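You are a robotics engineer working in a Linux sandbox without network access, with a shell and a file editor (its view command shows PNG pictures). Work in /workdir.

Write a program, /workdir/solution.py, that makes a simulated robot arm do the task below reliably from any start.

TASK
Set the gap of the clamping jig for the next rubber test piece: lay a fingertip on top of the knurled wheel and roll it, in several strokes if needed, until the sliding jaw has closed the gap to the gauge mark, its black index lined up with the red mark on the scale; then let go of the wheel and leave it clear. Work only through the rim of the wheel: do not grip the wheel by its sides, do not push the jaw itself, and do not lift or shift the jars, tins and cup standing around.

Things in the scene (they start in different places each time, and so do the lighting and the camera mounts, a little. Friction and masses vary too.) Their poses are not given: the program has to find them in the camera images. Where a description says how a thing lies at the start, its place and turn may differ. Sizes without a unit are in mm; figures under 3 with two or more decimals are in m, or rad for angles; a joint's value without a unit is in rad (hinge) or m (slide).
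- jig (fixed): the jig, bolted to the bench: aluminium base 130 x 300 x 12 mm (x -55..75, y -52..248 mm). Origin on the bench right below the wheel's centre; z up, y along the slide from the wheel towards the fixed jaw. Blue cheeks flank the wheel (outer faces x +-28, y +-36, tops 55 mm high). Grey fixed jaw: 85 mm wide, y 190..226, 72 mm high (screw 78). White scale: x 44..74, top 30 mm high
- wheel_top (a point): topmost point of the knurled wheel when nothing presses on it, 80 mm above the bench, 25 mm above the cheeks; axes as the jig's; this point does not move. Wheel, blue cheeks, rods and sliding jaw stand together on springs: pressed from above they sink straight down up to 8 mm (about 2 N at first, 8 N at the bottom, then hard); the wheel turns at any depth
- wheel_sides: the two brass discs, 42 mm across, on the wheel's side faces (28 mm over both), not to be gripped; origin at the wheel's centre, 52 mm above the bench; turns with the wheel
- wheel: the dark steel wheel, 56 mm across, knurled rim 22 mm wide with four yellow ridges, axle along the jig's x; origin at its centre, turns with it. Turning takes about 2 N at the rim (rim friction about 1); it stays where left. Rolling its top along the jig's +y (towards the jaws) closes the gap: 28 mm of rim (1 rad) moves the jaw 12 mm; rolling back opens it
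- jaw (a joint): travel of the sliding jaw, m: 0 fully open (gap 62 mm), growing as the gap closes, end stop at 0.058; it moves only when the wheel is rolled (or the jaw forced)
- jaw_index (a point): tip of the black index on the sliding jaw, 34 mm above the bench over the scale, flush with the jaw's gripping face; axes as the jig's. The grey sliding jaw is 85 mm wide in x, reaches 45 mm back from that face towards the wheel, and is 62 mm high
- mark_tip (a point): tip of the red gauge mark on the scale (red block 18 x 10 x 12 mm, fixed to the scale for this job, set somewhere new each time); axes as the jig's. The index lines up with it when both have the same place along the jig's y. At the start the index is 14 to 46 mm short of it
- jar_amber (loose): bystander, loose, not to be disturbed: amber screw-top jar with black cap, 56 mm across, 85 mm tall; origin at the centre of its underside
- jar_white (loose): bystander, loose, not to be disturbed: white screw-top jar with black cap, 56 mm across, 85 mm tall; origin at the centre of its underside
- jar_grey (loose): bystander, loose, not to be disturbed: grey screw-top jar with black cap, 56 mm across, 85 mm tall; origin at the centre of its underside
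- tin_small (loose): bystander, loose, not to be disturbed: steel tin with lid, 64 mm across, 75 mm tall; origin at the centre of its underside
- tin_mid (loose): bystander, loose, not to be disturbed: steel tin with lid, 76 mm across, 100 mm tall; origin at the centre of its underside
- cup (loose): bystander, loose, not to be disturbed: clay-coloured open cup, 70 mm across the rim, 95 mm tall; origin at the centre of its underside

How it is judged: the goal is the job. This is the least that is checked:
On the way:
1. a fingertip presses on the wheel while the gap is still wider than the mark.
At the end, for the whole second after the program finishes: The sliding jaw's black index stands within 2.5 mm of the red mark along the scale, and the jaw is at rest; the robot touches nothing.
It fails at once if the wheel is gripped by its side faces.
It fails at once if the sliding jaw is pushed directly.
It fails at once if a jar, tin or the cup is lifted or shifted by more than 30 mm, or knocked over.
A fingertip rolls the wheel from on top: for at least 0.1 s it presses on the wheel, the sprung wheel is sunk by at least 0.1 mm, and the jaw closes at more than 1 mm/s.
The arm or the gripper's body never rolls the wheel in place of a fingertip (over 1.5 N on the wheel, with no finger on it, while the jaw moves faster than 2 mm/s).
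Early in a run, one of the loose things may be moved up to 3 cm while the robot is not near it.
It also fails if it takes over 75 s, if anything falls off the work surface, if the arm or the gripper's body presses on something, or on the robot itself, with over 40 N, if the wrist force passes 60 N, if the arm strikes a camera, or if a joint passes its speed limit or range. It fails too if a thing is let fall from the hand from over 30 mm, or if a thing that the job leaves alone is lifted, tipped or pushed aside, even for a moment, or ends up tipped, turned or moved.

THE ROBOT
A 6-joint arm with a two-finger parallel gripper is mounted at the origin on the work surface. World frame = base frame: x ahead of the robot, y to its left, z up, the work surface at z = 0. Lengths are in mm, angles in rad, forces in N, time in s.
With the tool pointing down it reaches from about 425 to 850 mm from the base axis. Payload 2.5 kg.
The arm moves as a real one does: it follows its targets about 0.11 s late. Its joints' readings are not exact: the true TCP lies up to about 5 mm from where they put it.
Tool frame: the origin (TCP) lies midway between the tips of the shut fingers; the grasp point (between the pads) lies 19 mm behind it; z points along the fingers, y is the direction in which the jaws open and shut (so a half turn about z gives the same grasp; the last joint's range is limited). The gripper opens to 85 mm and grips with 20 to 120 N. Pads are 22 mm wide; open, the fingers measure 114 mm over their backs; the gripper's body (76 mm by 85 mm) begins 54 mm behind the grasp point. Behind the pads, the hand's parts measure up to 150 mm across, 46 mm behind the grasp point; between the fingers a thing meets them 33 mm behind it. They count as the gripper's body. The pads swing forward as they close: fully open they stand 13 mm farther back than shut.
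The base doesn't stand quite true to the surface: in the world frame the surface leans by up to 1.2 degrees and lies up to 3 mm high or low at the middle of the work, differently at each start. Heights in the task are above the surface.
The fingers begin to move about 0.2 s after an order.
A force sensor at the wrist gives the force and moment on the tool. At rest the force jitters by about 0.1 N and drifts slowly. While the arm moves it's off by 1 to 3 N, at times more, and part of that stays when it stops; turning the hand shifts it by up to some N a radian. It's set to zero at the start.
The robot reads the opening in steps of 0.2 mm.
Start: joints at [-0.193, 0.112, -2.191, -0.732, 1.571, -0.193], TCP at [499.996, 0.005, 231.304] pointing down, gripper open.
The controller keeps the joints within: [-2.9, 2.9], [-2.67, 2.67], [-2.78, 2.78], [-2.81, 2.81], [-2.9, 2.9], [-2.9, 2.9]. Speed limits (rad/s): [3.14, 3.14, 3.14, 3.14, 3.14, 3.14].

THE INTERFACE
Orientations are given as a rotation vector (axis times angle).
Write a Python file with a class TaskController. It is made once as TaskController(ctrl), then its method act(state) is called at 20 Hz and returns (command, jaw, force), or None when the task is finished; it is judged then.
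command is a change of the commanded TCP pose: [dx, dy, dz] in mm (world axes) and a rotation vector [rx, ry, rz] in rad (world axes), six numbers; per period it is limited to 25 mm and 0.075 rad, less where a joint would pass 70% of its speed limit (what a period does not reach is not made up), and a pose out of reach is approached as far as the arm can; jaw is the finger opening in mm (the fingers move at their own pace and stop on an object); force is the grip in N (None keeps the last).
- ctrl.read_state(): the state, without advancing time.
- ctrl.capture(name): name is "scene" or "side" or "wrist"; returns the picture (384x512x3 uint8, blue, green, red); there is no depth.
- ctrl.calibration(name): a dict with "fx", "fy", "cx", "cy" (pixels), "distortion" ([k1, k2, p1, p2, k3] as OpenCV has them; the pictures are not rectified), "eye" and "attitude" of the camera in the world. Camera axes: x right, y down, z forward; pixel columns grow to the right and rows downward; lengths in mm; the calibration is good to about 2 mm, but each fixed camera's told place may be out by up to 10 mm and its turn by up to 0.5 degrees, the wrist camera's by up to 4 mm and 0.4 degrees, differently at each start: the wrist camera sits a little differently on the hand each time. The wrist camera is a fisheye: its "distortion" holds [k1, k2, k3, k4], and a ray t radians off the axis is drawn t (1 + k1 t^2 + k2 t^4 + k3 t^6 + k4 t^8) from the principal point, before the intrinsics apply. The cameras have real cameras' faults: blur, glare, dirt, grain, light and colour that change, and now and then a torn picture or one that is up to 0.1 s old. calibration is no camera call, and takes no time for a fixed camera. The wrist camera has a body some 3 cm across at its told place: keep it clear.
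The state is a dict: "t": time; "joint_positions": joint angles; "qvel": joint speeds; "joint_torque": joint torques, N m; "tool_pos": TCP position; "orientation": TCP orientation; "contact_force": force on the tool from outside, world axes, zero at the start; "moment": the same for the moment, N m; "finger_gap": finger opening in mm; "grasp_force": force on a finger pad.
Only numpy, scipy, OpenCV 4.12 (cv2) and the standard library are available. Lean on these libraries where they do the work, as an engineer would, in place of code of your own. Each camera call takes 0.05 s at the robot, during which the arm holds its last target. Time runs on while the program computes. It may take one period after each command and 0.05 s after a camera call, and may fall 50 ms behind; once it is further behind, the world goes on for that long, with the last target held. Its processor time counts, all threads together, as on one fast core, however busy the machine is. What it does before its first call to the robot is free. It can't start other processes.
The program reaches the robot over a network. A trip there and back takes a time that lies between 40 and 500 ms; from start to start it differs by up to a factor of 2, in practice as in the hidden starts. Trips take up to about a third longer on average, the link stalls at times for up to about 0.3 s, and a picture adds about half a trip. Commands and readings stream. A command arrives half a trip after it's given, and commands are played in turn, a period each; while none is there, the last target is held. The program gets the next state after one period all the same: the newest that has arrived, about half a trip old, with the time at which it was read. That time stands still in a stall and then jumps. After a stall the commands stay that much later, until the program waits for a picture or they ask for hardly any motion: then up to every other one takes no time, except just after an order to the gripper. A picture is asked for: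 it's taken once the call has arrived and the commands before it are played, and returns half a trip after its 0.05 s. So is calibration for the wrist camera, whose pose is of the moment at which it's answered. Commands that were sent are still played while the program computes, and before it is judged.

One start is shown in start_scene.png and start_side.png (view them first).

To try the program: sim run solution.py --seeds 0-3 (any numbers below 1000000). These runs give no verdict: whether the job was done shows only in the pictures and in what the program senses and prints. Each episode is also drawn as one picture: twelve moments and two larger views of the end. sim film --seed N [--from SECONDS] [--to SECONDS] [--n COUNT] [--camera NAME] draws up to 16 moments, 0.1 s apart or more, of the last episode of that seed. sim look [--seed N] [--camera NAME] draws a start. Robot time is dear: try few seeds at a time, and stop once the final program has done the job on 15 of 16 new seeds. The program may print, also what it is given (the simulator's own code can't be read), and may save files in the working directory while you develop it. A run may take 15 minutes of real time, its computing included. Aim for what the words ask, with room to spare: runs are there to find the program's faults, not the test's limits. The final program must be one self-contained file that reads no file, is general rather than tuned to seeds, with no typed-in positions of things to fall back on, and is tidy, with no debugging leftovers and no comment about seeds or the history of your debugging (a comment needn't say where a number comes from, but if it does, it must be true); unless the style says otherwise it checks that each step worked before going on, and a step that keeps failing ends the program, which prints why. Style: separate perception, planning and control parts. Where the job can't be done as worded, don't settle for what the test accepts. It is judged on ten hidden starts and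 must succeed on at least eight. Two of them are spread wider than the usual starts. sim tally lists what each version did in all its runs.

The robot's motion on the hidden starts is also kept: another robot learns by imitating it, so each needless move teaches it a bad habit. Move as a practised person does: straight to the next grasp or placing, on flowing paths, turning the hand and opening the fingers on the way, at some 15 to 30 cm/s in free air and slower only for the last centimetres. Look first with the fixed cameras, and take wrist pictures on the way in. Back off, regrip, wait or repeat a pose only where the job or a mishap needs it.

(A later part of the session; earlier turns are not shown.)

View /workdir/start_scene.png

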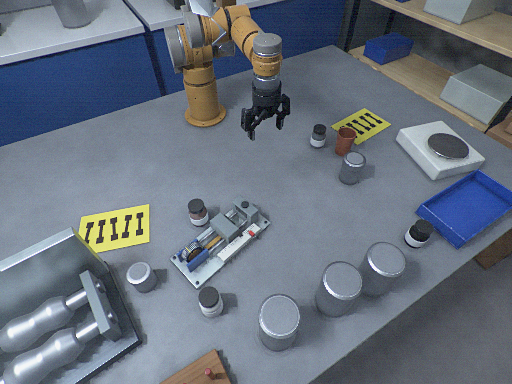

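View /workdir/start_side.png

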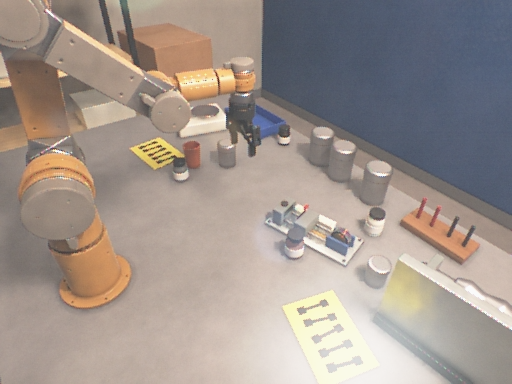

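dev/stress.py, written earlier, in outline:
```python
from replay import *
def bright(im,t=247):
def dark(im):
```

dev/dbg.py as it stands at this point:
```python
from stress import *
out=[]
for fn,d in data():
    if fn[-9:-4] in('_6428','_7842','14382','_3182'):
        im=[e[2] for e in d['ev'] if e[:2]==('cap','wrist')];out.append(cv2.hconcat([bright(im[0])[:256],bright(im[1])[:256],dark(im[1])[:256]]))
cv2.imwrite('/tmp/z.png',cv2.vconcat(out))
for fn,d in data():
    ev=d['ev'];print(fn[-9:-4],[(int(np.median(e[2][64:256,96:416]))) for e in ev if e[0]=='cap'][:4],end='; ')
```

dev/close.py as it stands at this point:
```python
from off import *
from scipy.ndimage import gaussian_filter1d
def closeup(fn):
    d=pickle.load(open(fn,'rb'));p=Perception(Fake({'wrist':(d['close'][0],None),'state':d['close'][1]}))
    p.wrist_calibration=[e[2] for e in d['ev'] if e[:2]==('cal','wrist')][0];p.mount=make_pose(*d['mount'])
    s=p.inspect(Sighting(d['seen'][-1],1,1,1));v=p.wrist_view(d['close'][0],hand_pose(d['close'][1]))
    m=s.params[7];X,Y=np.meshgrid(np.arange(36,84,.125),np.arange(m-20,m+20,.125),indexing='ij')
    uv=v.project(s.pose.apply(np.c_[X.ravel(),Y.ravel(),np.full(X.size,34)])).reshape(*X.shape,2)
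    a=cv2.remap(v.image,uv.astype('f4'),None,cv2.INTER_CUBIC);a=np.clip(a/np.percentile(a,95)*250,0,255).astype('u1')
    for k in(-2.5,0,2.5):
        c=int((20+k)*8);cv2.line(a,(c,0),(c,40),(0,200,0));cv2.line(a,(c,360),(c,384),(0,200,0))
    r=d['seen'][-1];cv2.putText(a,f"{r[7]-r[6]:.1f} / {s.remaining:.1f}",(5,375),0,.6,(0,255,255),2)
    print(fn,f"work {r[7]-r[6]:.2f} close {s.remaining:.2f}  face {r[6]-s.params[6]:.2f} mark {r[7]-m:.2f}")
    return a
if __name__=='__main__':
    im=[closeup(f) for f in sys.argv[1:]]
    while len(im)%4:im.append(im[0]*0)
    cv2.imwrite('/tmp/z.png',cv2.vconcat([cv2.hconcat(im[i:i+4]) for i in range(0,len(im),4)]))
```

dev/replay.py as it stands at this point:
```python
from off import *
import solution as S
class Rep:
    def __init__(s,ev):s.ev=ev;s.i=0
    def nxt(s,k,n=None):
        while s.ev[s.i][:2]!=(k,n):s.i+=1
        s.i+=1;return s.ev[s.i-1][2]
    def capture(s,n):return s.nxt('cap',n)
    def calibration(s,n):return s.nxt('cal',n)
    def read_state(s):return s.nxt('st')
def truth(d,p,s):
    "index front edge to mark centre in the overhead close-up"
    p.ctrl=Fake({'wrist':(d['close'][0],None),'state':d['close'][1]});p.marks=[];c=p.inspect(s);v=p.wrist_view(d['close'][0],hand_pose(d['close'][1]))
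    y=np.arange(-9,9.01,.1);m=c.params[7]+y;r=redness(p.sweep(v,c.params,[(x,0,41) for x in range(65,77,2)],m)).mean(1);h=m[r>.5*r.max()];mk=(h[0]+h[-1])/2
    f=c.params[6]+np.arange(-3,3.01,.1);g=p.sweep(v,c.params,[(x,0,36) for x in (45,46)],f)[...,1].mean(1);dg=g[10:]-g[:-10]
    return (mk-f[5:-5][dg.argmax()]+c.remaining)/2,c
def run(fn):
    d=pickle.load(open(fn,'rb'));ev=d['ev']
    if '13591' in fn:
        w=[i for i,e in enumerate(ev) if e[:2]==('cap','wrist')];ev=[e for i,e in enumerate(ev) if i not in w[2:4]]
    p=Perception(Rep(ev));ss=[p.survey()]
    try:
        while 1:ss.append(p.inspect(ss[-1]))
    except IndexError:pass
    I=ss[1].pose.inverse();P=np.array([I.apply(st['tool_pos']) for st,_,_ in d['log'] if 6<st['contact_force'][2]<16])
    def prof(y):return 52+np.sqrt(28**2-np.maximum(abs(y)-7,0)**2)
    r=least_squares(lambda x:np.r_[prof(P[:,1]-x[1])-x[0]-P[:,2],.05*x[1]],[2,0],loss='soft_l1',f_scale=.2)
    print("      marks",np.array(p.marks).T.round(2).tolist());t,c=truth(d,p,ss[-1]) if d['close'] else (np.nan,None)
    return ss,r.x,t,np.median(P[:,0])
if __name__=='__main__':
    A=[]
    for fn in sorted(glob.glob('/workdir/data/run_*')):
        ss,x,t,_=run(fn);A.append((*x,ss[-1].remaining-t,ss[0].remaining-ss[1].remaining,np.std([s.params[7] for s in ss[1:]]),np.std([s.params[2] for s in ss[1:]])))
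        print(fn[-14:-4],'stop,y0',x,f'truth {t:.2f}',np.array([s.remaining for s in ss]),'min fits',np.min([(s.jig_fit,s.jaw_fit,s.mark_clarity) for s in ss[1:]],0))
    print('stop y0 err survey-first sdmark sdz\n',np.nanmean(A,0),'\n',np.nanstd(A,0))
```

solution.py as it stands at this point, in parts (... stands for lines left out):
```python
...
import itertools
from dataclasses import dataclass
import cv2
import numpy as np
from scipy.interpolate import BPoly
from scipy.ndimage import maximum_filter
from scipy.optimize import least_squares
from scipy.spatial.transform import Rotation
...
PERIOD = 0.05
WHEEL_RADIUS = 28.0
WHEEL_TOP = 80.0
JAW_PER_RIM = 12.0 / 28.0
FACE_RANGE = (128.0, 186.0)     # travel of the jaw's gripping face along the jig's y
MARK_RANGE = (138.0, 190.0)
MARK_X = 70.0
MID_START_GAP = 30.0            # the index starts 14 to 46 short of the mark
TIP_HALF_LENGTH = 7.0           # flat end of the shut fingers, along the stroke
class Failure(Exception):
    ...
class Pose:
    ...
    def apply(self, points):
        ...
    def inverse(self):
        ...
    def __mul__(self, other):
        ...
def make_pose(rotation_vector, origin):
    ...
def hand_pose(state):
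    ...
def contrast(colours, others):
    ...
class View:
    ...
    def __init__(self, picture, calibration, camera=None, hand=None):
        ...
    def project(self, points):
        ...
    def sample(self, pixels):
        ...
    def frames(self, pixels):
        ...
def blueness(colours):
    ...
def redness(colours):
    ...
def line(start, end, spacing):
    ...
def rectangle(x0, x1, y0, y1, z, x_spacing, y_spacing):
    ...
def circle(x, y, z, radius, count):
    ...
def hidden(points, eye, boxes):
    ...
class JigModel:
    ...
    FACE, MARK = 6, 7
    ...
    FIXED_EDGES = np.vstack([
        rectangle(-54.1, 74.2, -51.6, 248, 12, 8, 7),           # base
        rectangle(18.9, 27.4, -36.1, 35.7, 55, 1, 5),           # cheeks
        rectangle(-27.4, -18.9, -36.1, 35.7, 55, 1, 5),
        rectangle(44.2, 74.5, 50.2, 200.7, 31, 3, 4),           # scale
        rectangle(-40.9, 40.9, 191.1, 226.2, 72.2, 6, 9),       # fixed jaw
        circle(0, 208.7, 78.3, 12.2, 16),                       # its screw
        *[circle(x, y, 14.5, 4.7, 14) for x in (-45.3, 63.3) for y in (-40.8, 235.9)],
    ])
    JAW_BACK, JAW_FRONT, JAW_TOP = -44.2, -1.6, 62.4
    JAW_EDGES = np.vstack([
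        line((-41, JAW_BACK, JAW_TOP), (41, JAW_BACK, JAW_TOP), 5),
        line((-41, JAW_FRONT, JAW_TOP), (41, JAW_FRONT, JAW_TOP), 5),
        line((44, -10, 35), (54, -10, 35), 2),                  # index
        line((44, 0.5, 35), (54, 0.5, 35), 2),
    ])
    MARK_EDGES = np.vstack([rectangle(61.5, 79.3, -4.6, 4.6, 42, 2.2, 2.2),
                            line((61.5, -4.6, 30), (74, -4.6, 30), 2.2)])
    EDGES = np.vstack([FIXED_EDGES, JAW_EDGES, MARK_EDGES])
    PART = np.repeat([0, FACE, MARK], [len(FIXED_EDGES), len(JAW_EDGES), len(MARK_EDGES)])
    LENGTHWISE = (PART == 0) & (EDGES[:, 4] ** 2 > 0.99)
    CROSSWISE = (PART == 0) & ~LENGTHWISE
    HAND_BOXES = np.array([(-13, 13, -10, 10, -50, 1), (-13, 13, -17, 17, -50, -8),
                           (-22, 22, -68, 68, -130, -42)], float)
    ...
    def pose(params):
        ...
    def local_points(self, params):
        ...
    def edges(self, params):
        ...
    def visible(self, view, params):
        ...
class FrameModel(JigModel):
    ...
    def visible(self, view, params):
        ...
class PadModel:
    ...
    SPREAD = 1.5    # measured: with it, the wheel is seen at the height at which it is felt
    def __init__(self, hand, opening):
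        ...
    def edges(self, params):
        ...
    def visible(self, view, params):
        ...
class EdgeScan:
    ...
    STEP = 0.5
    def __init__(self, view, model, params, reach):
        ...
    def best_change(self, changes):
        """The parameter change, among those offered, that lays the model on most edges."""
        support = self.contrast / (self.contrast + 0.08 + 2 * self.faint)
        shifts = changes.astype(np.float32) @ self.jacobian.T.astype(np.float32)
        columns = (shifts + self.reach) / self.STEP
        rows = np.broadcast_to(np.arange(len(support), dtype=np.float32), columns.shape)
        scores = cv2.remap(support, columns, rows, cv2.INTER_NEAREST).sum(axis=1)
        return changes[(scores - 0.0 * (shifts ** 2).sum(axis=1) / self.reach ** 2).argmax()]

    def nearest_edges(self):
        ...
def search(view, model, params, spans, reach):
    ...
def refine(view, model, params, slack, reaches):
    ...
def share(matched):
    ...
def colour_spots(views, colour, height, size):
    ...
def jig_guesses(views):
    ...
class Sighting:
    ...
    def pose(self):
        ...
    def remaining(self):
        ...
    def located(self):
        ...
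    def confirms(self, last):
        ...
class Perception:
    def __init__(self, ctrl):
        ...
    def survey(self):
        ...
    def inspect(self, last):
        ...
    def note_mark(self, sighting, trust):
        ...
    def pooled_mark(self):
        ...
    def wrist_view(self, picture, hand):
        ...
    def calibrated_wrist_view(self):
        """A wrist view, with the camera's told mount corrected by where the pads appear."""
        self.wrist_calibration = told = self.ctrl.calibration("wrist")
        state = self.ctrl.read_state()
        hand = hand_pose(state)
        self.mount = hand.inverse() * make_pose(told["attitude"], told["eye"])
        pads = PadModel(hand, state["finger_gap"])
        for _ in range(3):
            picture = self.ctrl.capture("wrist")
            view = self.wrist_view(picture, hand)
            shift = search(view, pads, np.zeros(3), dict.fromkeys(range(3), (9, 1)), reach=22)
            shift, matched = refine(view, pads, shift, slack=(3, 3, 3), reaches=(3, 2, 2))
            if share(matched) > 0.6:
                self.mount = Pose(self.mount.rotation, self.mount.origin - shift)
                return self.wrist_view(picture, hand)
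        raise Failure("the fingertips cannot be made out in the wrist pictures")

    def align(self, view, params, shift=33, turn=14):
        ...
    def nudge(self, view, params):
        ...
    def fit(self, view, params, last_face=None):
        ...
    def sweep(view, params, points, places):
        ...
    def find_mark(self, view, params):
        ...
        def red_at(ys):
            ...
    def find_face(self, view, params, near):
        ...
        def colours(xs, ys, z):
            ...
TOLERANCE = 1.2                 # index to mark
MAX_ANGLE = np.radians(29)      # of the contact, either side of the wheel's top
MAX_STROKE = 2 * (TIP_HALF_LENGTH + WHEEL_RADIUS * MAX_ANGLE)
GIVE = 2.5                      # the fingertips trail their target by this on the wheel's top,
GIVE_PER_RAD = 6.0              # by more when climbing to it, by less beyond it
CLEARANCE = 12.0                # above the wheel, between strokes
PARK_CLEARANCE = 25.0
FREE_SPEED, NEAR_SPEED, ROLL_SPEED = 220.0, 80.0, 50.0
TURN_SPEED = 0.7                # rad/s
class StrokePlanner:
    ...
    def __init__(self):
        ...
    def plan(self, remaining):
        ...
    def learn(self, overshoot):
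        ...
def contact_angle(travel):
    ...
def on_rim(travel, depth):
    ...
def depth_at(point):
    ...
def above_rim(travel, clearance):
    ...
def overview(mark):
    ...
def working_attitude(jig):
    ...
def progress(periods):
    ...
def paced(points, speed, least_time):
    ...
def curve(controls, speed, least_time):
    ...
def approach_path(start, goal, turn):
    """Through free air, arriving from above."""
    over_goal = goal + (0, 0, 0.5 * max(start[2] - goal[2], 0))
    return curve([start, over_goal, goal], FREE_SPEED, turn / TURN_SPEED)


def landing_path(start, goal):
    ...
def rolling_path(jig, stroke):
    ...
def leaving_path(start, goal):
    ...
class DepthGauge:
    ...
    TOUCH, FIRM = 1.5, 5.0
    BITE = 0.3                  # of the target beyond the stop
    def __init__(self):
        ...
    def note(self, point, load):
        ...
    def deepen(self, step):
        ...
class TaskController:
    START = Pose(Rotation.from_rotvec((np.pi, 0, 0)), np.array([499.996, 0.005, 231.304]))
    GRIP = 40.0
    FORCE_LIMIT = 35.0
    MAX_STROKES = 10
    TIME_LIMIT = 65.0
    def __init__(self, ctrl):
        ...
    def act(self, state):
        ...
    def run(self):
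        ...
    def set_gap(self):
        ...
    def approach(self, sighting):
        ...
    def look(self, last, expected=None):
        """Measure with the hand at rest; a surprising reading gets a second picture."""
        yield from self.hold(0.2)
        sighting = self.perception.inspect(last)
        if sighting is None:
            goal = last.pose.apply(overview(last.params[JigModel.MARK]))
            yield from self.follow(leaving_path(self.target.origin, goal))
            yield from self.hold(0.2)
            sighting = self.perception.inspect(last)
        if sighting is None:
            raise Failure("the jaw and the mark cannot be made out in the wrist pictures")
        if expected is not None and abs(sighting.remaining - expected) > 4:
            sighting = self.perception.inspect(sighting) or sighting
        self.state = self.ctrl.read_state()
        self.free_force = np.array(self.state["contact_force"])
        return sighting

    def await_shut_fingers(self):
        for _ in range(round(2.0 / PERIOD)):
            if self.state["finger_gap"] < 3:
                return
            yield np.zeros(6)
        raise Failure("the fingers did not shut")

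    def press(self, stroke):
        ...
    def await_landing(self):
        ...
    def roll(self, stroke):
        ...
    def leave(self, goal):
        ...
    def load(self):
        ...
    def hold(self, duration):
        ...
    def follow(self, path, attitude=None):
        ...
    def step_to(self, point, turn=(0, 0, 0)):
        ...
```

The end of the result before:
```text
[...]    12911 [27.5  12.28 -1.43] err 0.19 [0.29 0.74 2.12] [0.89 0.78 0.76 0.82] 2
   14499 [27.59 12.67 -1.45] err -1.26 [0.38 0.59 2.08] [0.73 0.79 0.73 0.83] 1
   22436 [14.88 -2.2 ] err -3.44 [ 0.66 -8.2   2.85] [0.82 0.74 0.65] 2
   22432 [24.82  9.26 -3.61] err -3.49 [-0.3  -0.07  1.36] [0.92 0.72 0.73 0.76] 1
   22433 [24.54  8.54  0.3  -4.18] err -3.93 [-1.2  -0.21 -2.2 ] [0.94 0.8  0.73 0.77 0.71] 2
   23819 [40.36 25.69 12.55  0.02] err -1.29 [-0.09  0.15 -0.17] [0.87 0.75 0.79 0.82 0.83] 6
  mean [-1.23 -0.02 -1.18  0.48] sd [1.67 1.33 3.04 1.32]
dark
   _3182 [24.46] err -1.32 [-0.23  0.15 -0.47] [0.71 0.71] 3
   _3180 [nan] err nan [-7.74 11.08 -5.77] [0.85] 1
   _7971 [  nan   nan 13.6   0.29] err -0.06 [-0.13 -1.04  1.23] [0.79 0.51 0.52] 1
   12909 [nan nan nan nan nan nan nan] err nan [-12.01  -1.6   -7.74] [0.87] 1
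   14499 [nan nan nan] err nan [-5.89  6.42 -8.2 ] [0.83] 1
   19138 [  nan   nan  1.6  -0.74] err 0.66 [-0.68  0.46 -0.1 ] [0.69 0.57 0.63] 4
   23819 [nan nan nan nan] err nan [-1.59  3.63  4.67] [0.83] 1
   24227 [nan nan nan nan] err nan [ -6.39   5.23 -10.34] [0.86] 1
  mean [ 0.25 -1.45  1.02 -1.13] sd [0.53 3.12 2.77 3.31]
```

```bash
cd /workdir; python3 - <<'E'
s=open('solution.py').read()
def rep(a,b):
    global s
    assert s.count(a)==1,a
    s=s.replace(a,b)
rep("""        return changes[(scores - 0.0 * (shifts ** 2).sum(axis=1) / self.reach ** 2).argmax()]
""","""        remoteness = (shifts ** 2).sum(axis=1) / self.reach ** 2
        return changes[(scores - 0.15 * remoteness).argmax()]
""")
rep("FREE_SPEED, turn / TURN_SPEED)","FREE_SPEED, max(turn / TURN_SPEED, 0.85))")
rep("""        self.free_force = np.array(self.state["contact_force"])
        return sighting
""","""        self.free_force = np.array(self.state["contact_force"])
        self.resync()
        return sighting

    def resync(self):
        \"\"\"Commands the arm could not follow are lost: if it rests elsewhere, go on from there.\"\"\"
        hand = hand_pose(self.state)
        resting = np.abs(self.state["qvel"]).max() < 0.02
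        if resting and np.linalg.norm(hand.origin - self.target.origin) > 3:
            self.target = hand
""")
open('solution.py','w').write(s)
E
cd dev; cat > dbg.py <<'E'
from stress import *
A=[]
for fn,d in data():
    ev=d['ev'];W=[i for i,e in enumerate(ev) if e[:2]==('cap','wrist')];p=Perception(Rep(ev));p.calibrated_wrist_view();st=ev[W[0]-1][2];h=hand_pose(st)
    told=p.wrist_calibration;v=View(ev[W[0]][2],told);pads=PadModel(h,st['finger_gap'])
    sh=search(v,pads,np.zeros(3),dict.fromkeys(range(3),(9,1)),22);sh,m=refine(v,pads,sh,(3,3,3),(3,2,2))
    if '24227' in fn:print(sh,share(m));continue
    ss,x,t,xx=run(fn);A.append((*sh,share(m),*x,xx));print(fn[-9:-4],np.array(A[-1]))
A=np.array(A);print(A.mean(0),A.std(0),np.corrcoef(A.T)[4])
E
sed -i 's/print("      marks".*tolist());//' replay.py; OMP_NUM_THREADS=1 python3 dbg.py
```

```text
_3182 [-3.82  0.94 -0.77  0.95  2.01  0.12 -2.86]
_3180 [-7.24  1.3   1.46  1.    2.09  1.14 -2.87]
_3178 [-5.8  -1.91  0.18  0.95  1.98  0.48 -2.83]
_6428 [-1.33  1.71  2.76  0.98  2.9  -0.52 -0.18]
_6426 [-4.23  2.05 -1.9   0.99  3.59  0.02  0.54]
_6429 [-4.41 -0.32  0.27  0.98  1.61  0.07 -0.23]
_6427 [-3.57  0.91  4.16  0.98  1.72  0.73  0.51]
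_7971 [-4.22  2.45 -0.12  1.    1.53 -1.18 -0.4 ]
_7842 [-5.1  -0.73 -0.01  0.99  1.28 -0.06  0.02]
12911 [-6.59 -1.8   2.8   1.    2.37  0.21  0.48]
12912 [-4.19  2.83 -0.95  1.    1.95  0.22  0.54]
12910 [-2.68  0.43 -1.6   0.99  0.54  0.86  0.29]
12909 [-7.51  1.97  1.96  0.99  2.23  1.44  0.23]
14382 [-5.93  1.76  0.09  0.98  0.93  0.06  0.11]
14499 [-3.42 -2.97 -1.58  1.   -0.18 -0.08  0.05]
19138 [-6.23  0.03 -1.42  1.    1.45  1.91  0.14]
22436 [-3.93  0.98 -0.71  0.98  0.8  -0.42  0.1 ]
22435 [-5.09 -1.46  0.79  0.99  0.34  1.22 -0.03]
22432 [-6.4   1.31 -1.87  0.95  0.98  0.82  0.59]
22433 [-1.56 -0.01 -1.83  0.95  1.87 -0.45  0.35]
23714 [-2.92  0.84  0.19  0.99  0.65  1.34  0.17]
23819 [-5.01  1.18 -2.61  1.    1.25  1.02  0.23]
[-1.14 -2.31  2.41] 0.9651162790697675
23765 [-5.77  1.39  2.4   0.98  3.33 -0.65  0.13]
[-4.65  0.56  0.07  0.98  1.62  0.36 -0.21] [1.63 1.47 1.76 0.02 0.91 0.76 1.05] [-0.11  0.41  0.37 -0.12  1.   -0.28 -0.13]
```

```bash
cd /workdir; sed -i 's/dict.fromkeys(range(3), (9, 1)), reach=22/dict.fromkeys(range(3), (11, 1)), reach=26/' solution.py; mv data/run_* data/old/; sim run dev/wrap.py --seeds 24-31 | grep -v -e drawn -e "done t" -e pkl -e printed; cd dev; sed -i 's/c=p.inspect(s);/c=p.inspect(s) or s;/' replay.py; OMP_NUM_THREADS=1 python3 replay.py; sed -i 's/s=p.inspect(Sighting(d\[.seen.\]\[-1\],1,1,1));/s=p.inspect(Sighting(d["seen"][-1],1,1,1)) or Sighting(d["seen"][-1],1,1,1);/' close.py; python3 close.py ../data/run_* >/dev/null
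```

View /tmp/z.png

```text
seed 24: ran (12.3 s, 0.12 s of it while the program computed)
  peaks (forces smoothed over 0.04 s; joint_speed as a share of its limit): {'wrist_N': 15.42, 'joint_speed': 0.24}
    survey t=0.93 [ 574.52 -139.56   -5.09    3.13   -0.75    0.11  134.71  168.48] rem 33.77 fit 0.90 0.85 0.10
    inspect t=2.50 [ 576.06 -138.96   -0.59    0.98   -0.34    0.4   132.19  168.14] rem 35.95 fit 0.79 0.92 -0.11
      roll 41.9 -> jaw 17.98 depth 2.70 load [-1.22  0.18  1.71]
       loads 2 2 2 2 2 2 2 2 2
    inspect t=5.24 [ 574.69 -138.71   -2.63    1.42    0.11    0.31  146.23  168.14] rem 21.91 fit 0.81 0.89 -0.11
    inspect t=5.47 [ 574.9  -138.61   -2.8     1.41   -0.15    0.17  146.61  168.14] rem 21.53 fit 0.81 0.79 -0.11
      roll 26.6 -> jaw 11.41 depth 4.00 load [-2.21 -0.07  2.96]
       loads 4 3 3 4 3 3 3 3 4 4 8 9 8 7 6 6 6 6 6 6
    inspect t=7.74 [ 575.02 -138.69   -2.56    1.48   -0.15    0.33  158.19  168.14] rem 9.95 fit 0.77 0.97 -0.09
      roll 22.8 -> jaw 9.75 depth 4.44 load [0.17 0.14 0.51]
       loads 4 3 7 6 6 10 11 12 11 10 10 9 3
    inspect t=9.48 [ 575.53 -138.83   -2.49    1.4    -0.49    0.17  167.49  168.14] rem 0.65 fit 0.76 0.92 -0.10
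    Gap set in 3 stroke(s); the index is 0.7 mm from the mark.
seed 25: ran (11.57 s, 0.11 s of it while the program computed)
  peaks (forces smoothed over 0.04 s; joint_speed as a share of its limit): {'wrist_N': 12.63, 'joint_speed': 0.19}
    survey t=0.64 [ 573.27 -320.9    -4.27    0.22    0.98   -7.09  132.21  161.55] rem 29.35 fit 0.93 0.63 0.20
       loads 2 2 2 3 2 2 2 2 2
    inspect t=2.77 [ 575.05 -317.81   -3.97    0.61    0.57   -7.14  133.72  161.9 ] rem 28.18 fit 0.80 0.60 0.35
      roll 32.9 -> jaw 14.09 depth -0.24 load [-4.42  0.08 10.21]
       loads 2 2 10 10 11 10 10 10 7 7 8 8 9 9 9 9 9 8 8 8 3 2 2
    inspect t=5.09 [ 574.67 -318.75   -3.12    0.54    0.95   -7.23  148.17  162.13] rem 13.96 fit 0.79 0.66 0.33
      roll 31.4 -> jaw 13.47 depth -0.18 load [0.76 0.41 0.41]
       loads 5 7 6 7 6 7 7 9 10 9 8 8 8 8 9 3
    inspect t=6.83 [ 575.22 -319.06   -3.06    0.48    0.69   -7.16  160.62  162.27] rem 1.64 fit 0.77 0.55 0.38
      roll 4.2 -> jaw 1.79 depth -0.17 load [ 0.59  0.34 -0.4 ]
       loads 3 6 4 3 3 4 7 8 7 7 7 7 7
    inspect t=8.86 [ 574.53 -319.21   -3.48    0.59    0.91   -7.19  162.75  162.35] rem -0.40 fit 0.75 0.68 0.34
    Gap set in 3 stroke(s); the index is 0.4 mm from the mark.
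seed 26: ran (11.92 s, 0.12 s of it while the program computed)
  peaks (forces smoothed over 0.04 s; joint_speed as a share of its limit): {'wrist_N': 12.92, 'joint_speed': 0.21}
    survey t=0.63 [ 589.96 -221.17   -6.27    0.29    0.98   10.35  132.67  167.45] rem 34.78 fit 0.91 0.88 0.32
    inspect t=2.42 [ 593.2  -217.85   -4.82    0.54    0.56   10.29  133.02  167.93] rem 34.91 fit 0.86 0.90 0.09
      roll 40.7 -> jaw 17.46 depth 2.70 load [-2.06 -0.07  3.74]
       loads 2 3 4 4 4 4 4 4 4 6 6 7 9 9 9 10 10 11 10 9 9 9 9 8 7 5 2
    inspect t=5.21 [ 593.04 -218.41   -4.8     0.47    0.59   10.28  151.24  168.  ] rem 16.76 fit 0.83 0.92 0.09
      roll 37.3 -> jaw 15.98 depth 1.51 load [-0.43 -0.51  1.09]
       loads 4 5 5 5 4 6 6 7 8 8 6 7 7 7 7 7 7 6 2
    inspect t=7.13 [ 592.8  -218.75   -4.2     0.39    0.93   10.27  166.51  168.04] rem 1.53 fit 0.84 1.00 0.14
      roll 3.2 -> jaw 1.39 depth 1.47 load [-0.11 -0.15 -1.12]
       loads 2 6 4 4 4 2 3 4 6 2
    inspect t=9.16 [ 592.89 -218.96   -4.22    0.45    0.85   10.24  167.87  168.11] rem 0.24 fit 0.86 0.97 0.13
    Gap set in 3 stroke(s); the index is 0.2 mm from the mark.
seed 27: ran (10.82 s, 0.15 s of it while the program computed)
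  peaks (forces smoothed over 0.04 s; joint_speed as a share of its limit): {'wrist_N': 23.01, 'joint_speed': 0.29}
    survey t=0.68 [504.54 -89.11  -2.56   1.29  -0.35  -9.51 130.73 171.67] rem 40.93 fit 0.91 0.86 0.18
       loads 2 2
    inspect t=1.91 [504.97 -87.1   -2.62   1.2   -0.81  -9.52 130.8  171.28] rem 40.48 fit 0.86 0.85 0.15
      roll 31.5 -> jaw 13.49 depth 0.88 load [-6.46  0.13  9.61]
       loads 2 4 10 12 12 12 12 10 8 11 13 15 15 14 12 11 7 3 4 3
    inspect t=4.24 [505.58 -87.42  -2.16   1.23  -1.02  -9.65 144.5  171.27] rem 26.77 fit 0.84 0.68 0.16
      roll 32.0 -> jaw 13.71 depth 0.82 load [0.14 0.18 0.92]
       loads 2 3 3 4 6 5 8 9 11 13 12 10 10 9 5 3 3 3
    inspect t=6.17 [505.52 -87.54  -1.93   1.18  -0.94  -9.49 157.54 171.23] rem 13.69 fit 0.87 0.93 0.16
      roll 32.1 -> jaw 13.74 depth 0.79 load [ 0.08 -0.24 -0.11]
       loads 4 4 7 8 6 8 11 14 16 17 15 14 13 9 5 5 3
    inspect t=8.12 [505.34 -88.01  -2.3    1.3   -0.83  -9.55 171.05 171.27] rem 0.22 fit 0.80 0.80 0.19
    Gap set in 3 stroke(s); the index is 0.2 mm from the mark.
seed 28: ran (7.44 s, 0.13 s of it while the program computed)
  peaks (forces smoothed over 0.04 s; joint_speed as a share of its limit): {'wrist_N': 18.97, 'joint_speed': 0.36}
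    survey t=0.78 [466.96   1.44  -1.4    0.35  -0.16 -24.66 143.9  164.61] rem 20.70 fit 0.89 0.86 0.29
       loads 2
    inspect t=2.04 [466.91   0.38  -1.08   0.59  -0.49 -24.66 143.91 164.54] rem 20.63 fit 0.87 0.79 -0.02
      roll 46.1 -> jaw 19.77 depth 1.76 load [-4.91 -0.84  7.19]
       loads 3 3 7 8 7 7 7 7 7 6 8 9 11 13 15 17 15 14 10 7 4 5 5 6 6 7 4
    inspect t=4.73 [466.61  -0.35  -0.72   0.49  -0.5  -24.56 164.54 164.54] rem -0.00 fit 0.85 0.82 -0.03
    Gap set in 1 stroke(s); the index is 0.0 mm from the mark.
seed 29: ran (8.61 s, 0.2 s of it while the program computed)
  peaks (forces smoothed over 0.04 s; joint_speed as a share of its limit): {'wrist_N': 17.82, 'joint_speed': 0.33}
    survey t=0.67 [475.97 -84.39  -1.63  -0.75   0.47 -12.31 133.23 159.39] rem 26.17 fit 0.80 0.79 0.35
       loads 2 2
    inspect t=1.88 [476.38 -84.15  -0.81  -0.54   0.05 -12.33 132.86 159.27] rem 26.41 fit 0.81 0.85 0.11
      roll 30.8 -> jaw 13.20 depth 2.70 load [-2.8   0.99  4.65]
       loads 2 3 5 4 4 4 4 6 8 12 14 14 13 11 10 6 3 3 2 3
    inspect t=4.24 [476.63 -84.42  -0.31  -0.61   0.08 -12.28 146.42 159.26] rem 12.84 fit 0.84 0.87 0.16
      roll 28.5 -> jaw 12.23 depth 2.18 load [-0.83 -0.41  0.13]
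       loads 4 8 8 8 12 13 13 12 11 9 5 4 3 2
    inspect t=5.96 [476.83 -84.97  -1.09  -0.46  -0.06 -12.21 159.15 159.25] rem 0.10 fit 0.79 0.93 0.16
    Gap set in 2 stroke(s); the index is 0.1 mm from the mark.
seed 30: ran (10.59 s, 0.13 s of it while the program computed)
  peaks (forces smoothed over 0.04 s; joint_speed as a share of its limit): {'wrist_N': 20.72, 'joint_speed': 0.43}
    survey t=0.69 [432.11 -27.58  -7.19   0.27  -0.71   4.1  131.64 173.83] rem 42.20 fit 0.82 0.59 0.38
       loads 2
    inspect t=1.91 [432.98 -27.08  -5.53   0.3   -0.75   4.28 132.16 173.56] rem 41.40 fit 0.86 0.70 0.31
      roll 32.2 -> jaw 13.80 depth 1.43 load [-2.81 -1.13  7.56]
       loads 4 4 8 9 9 8 9 8 8 10 11 13 15 15 14 13 10 3 3 3 3
    inspect t=4.21 [432.88 -27.49  -4.67   0.22  -0.33   4.32 145.67 173.32] rem 27.65 fit 0.84 0.74 0.31
      roll 33.3 -> jaw 14.28 depth 1.44 load [ 0.6  -0.41  0.1 ]
       loads 3 3 7 6 7 9 11 13 16 15 14 14 10 8 9 8 5
    inspect t=6.12 [432.81 -27.54  -4.65   0.05  -0.38   4.35 160.   173.26] rem 13.25 fit 0.84 0.72 0.30
      roll 30.3 -> jaw 12.99 depth 1.49 load [-0.2   0.64 -0.27]
       loads 2 8 9 8 8 11 13 16 17 16 15 14 9 8 7
    inspect t=7.90 [432.7  -28.15  -5.97   0.39  -0.57   4.26 172.32 173.25] rem 0.93 fit 0.75 0.75 0.33
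    Gap set in 3 stroke(s); the index is 0.9 mm from the mark.
seed 31: ran (7.52 s, 0.1 s of it while the program computed)
  peaks (forces smoothed over 0.04 s; joint_speed as a share of its limit): {'wrist_N': 15.49, 'joint_speed': 0.34}
    survey t=0.83 [474.3  -95.7   -4.33   0.59  -0.32  -2.07 140.96 159.56] rem 18.59 fit 0.86 0.83 0.55
    inspect t=2.17 [477.03 -93.56  -3.82   0.67  -1.02  -2.05 141.44 159.76] rem 18.31 fit 0.80 0.90 0.28
      roll 40.7 -> jaw 17.46 depth 1.32 load [-2.81 -0.44  5.21]
       loads 2 4 5 6 5 5 5 5 5 5 7 8 10 10 11 13 13 12 11 11 5 3 3 3 3
    inspect t=4.82 [475.93 -94.29  -4.28   0.91  -0.6   -2.18 159.05 159.98] rem 0.93 fit 0.84 0.90 0.40
    Gap set in 1 stroke(s); the index is 0.9 mm from the mark.
8 run
4794_30665 stop,y0 [ 4.24 -0.97] truth -0.13 [33.77 35.95 21.91 21.53  9.95  0.65] min fits [ 0.76  0.79 -0.11]
4795_30666 stop,y0 [0.58 0.05] truth 0.52 [40.93 40.48 26.77 13.69  0.22] min fits [0.8  0.68 0.15]
4795_30667 stop,y0 [-0.39 -0.76] truth -0.15 [29.35 28.18 13.96  1.64 -0.4 ] min fits [0.75 0.55 0.33]
4795_30669 stop,y0 [ 1.31 -0.92] truth 0.31 [34.78 34.91 16.76  1.53  0.24] min fits [0.83 0.9  0.09]
4805_32243 stop,y0 [1.32 0.22] truth -1.22 [20.7  20.63 -0.  ] min fits [ 0.85  0.79 -0.03]
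4806_32252 stop,y0 [0.9  0.71] truth 1.44 [18.59 18.31  0.93] min fits [0.8  0.9  0.28]
4807_32246 stop,y0 [1.95 0.61] truth 0.21 [26.17 26.41 12.84  0.1 ] min fits [0.79 0.85 0.11]
4808_32249 stop,y0 [ 1.27 -0.37] truth 1.78 [42.2  41.4  27.65 13.25  0.93] min fits [0.75 0.7  0.3 ]
stop y0 err survey-first sdmark sdz
 [ 1.4  -0.18 -0.01  0.03  0.06  0.38] 
 [1.25 0.63 0.64 0.94 0.06 0.2 ]
```

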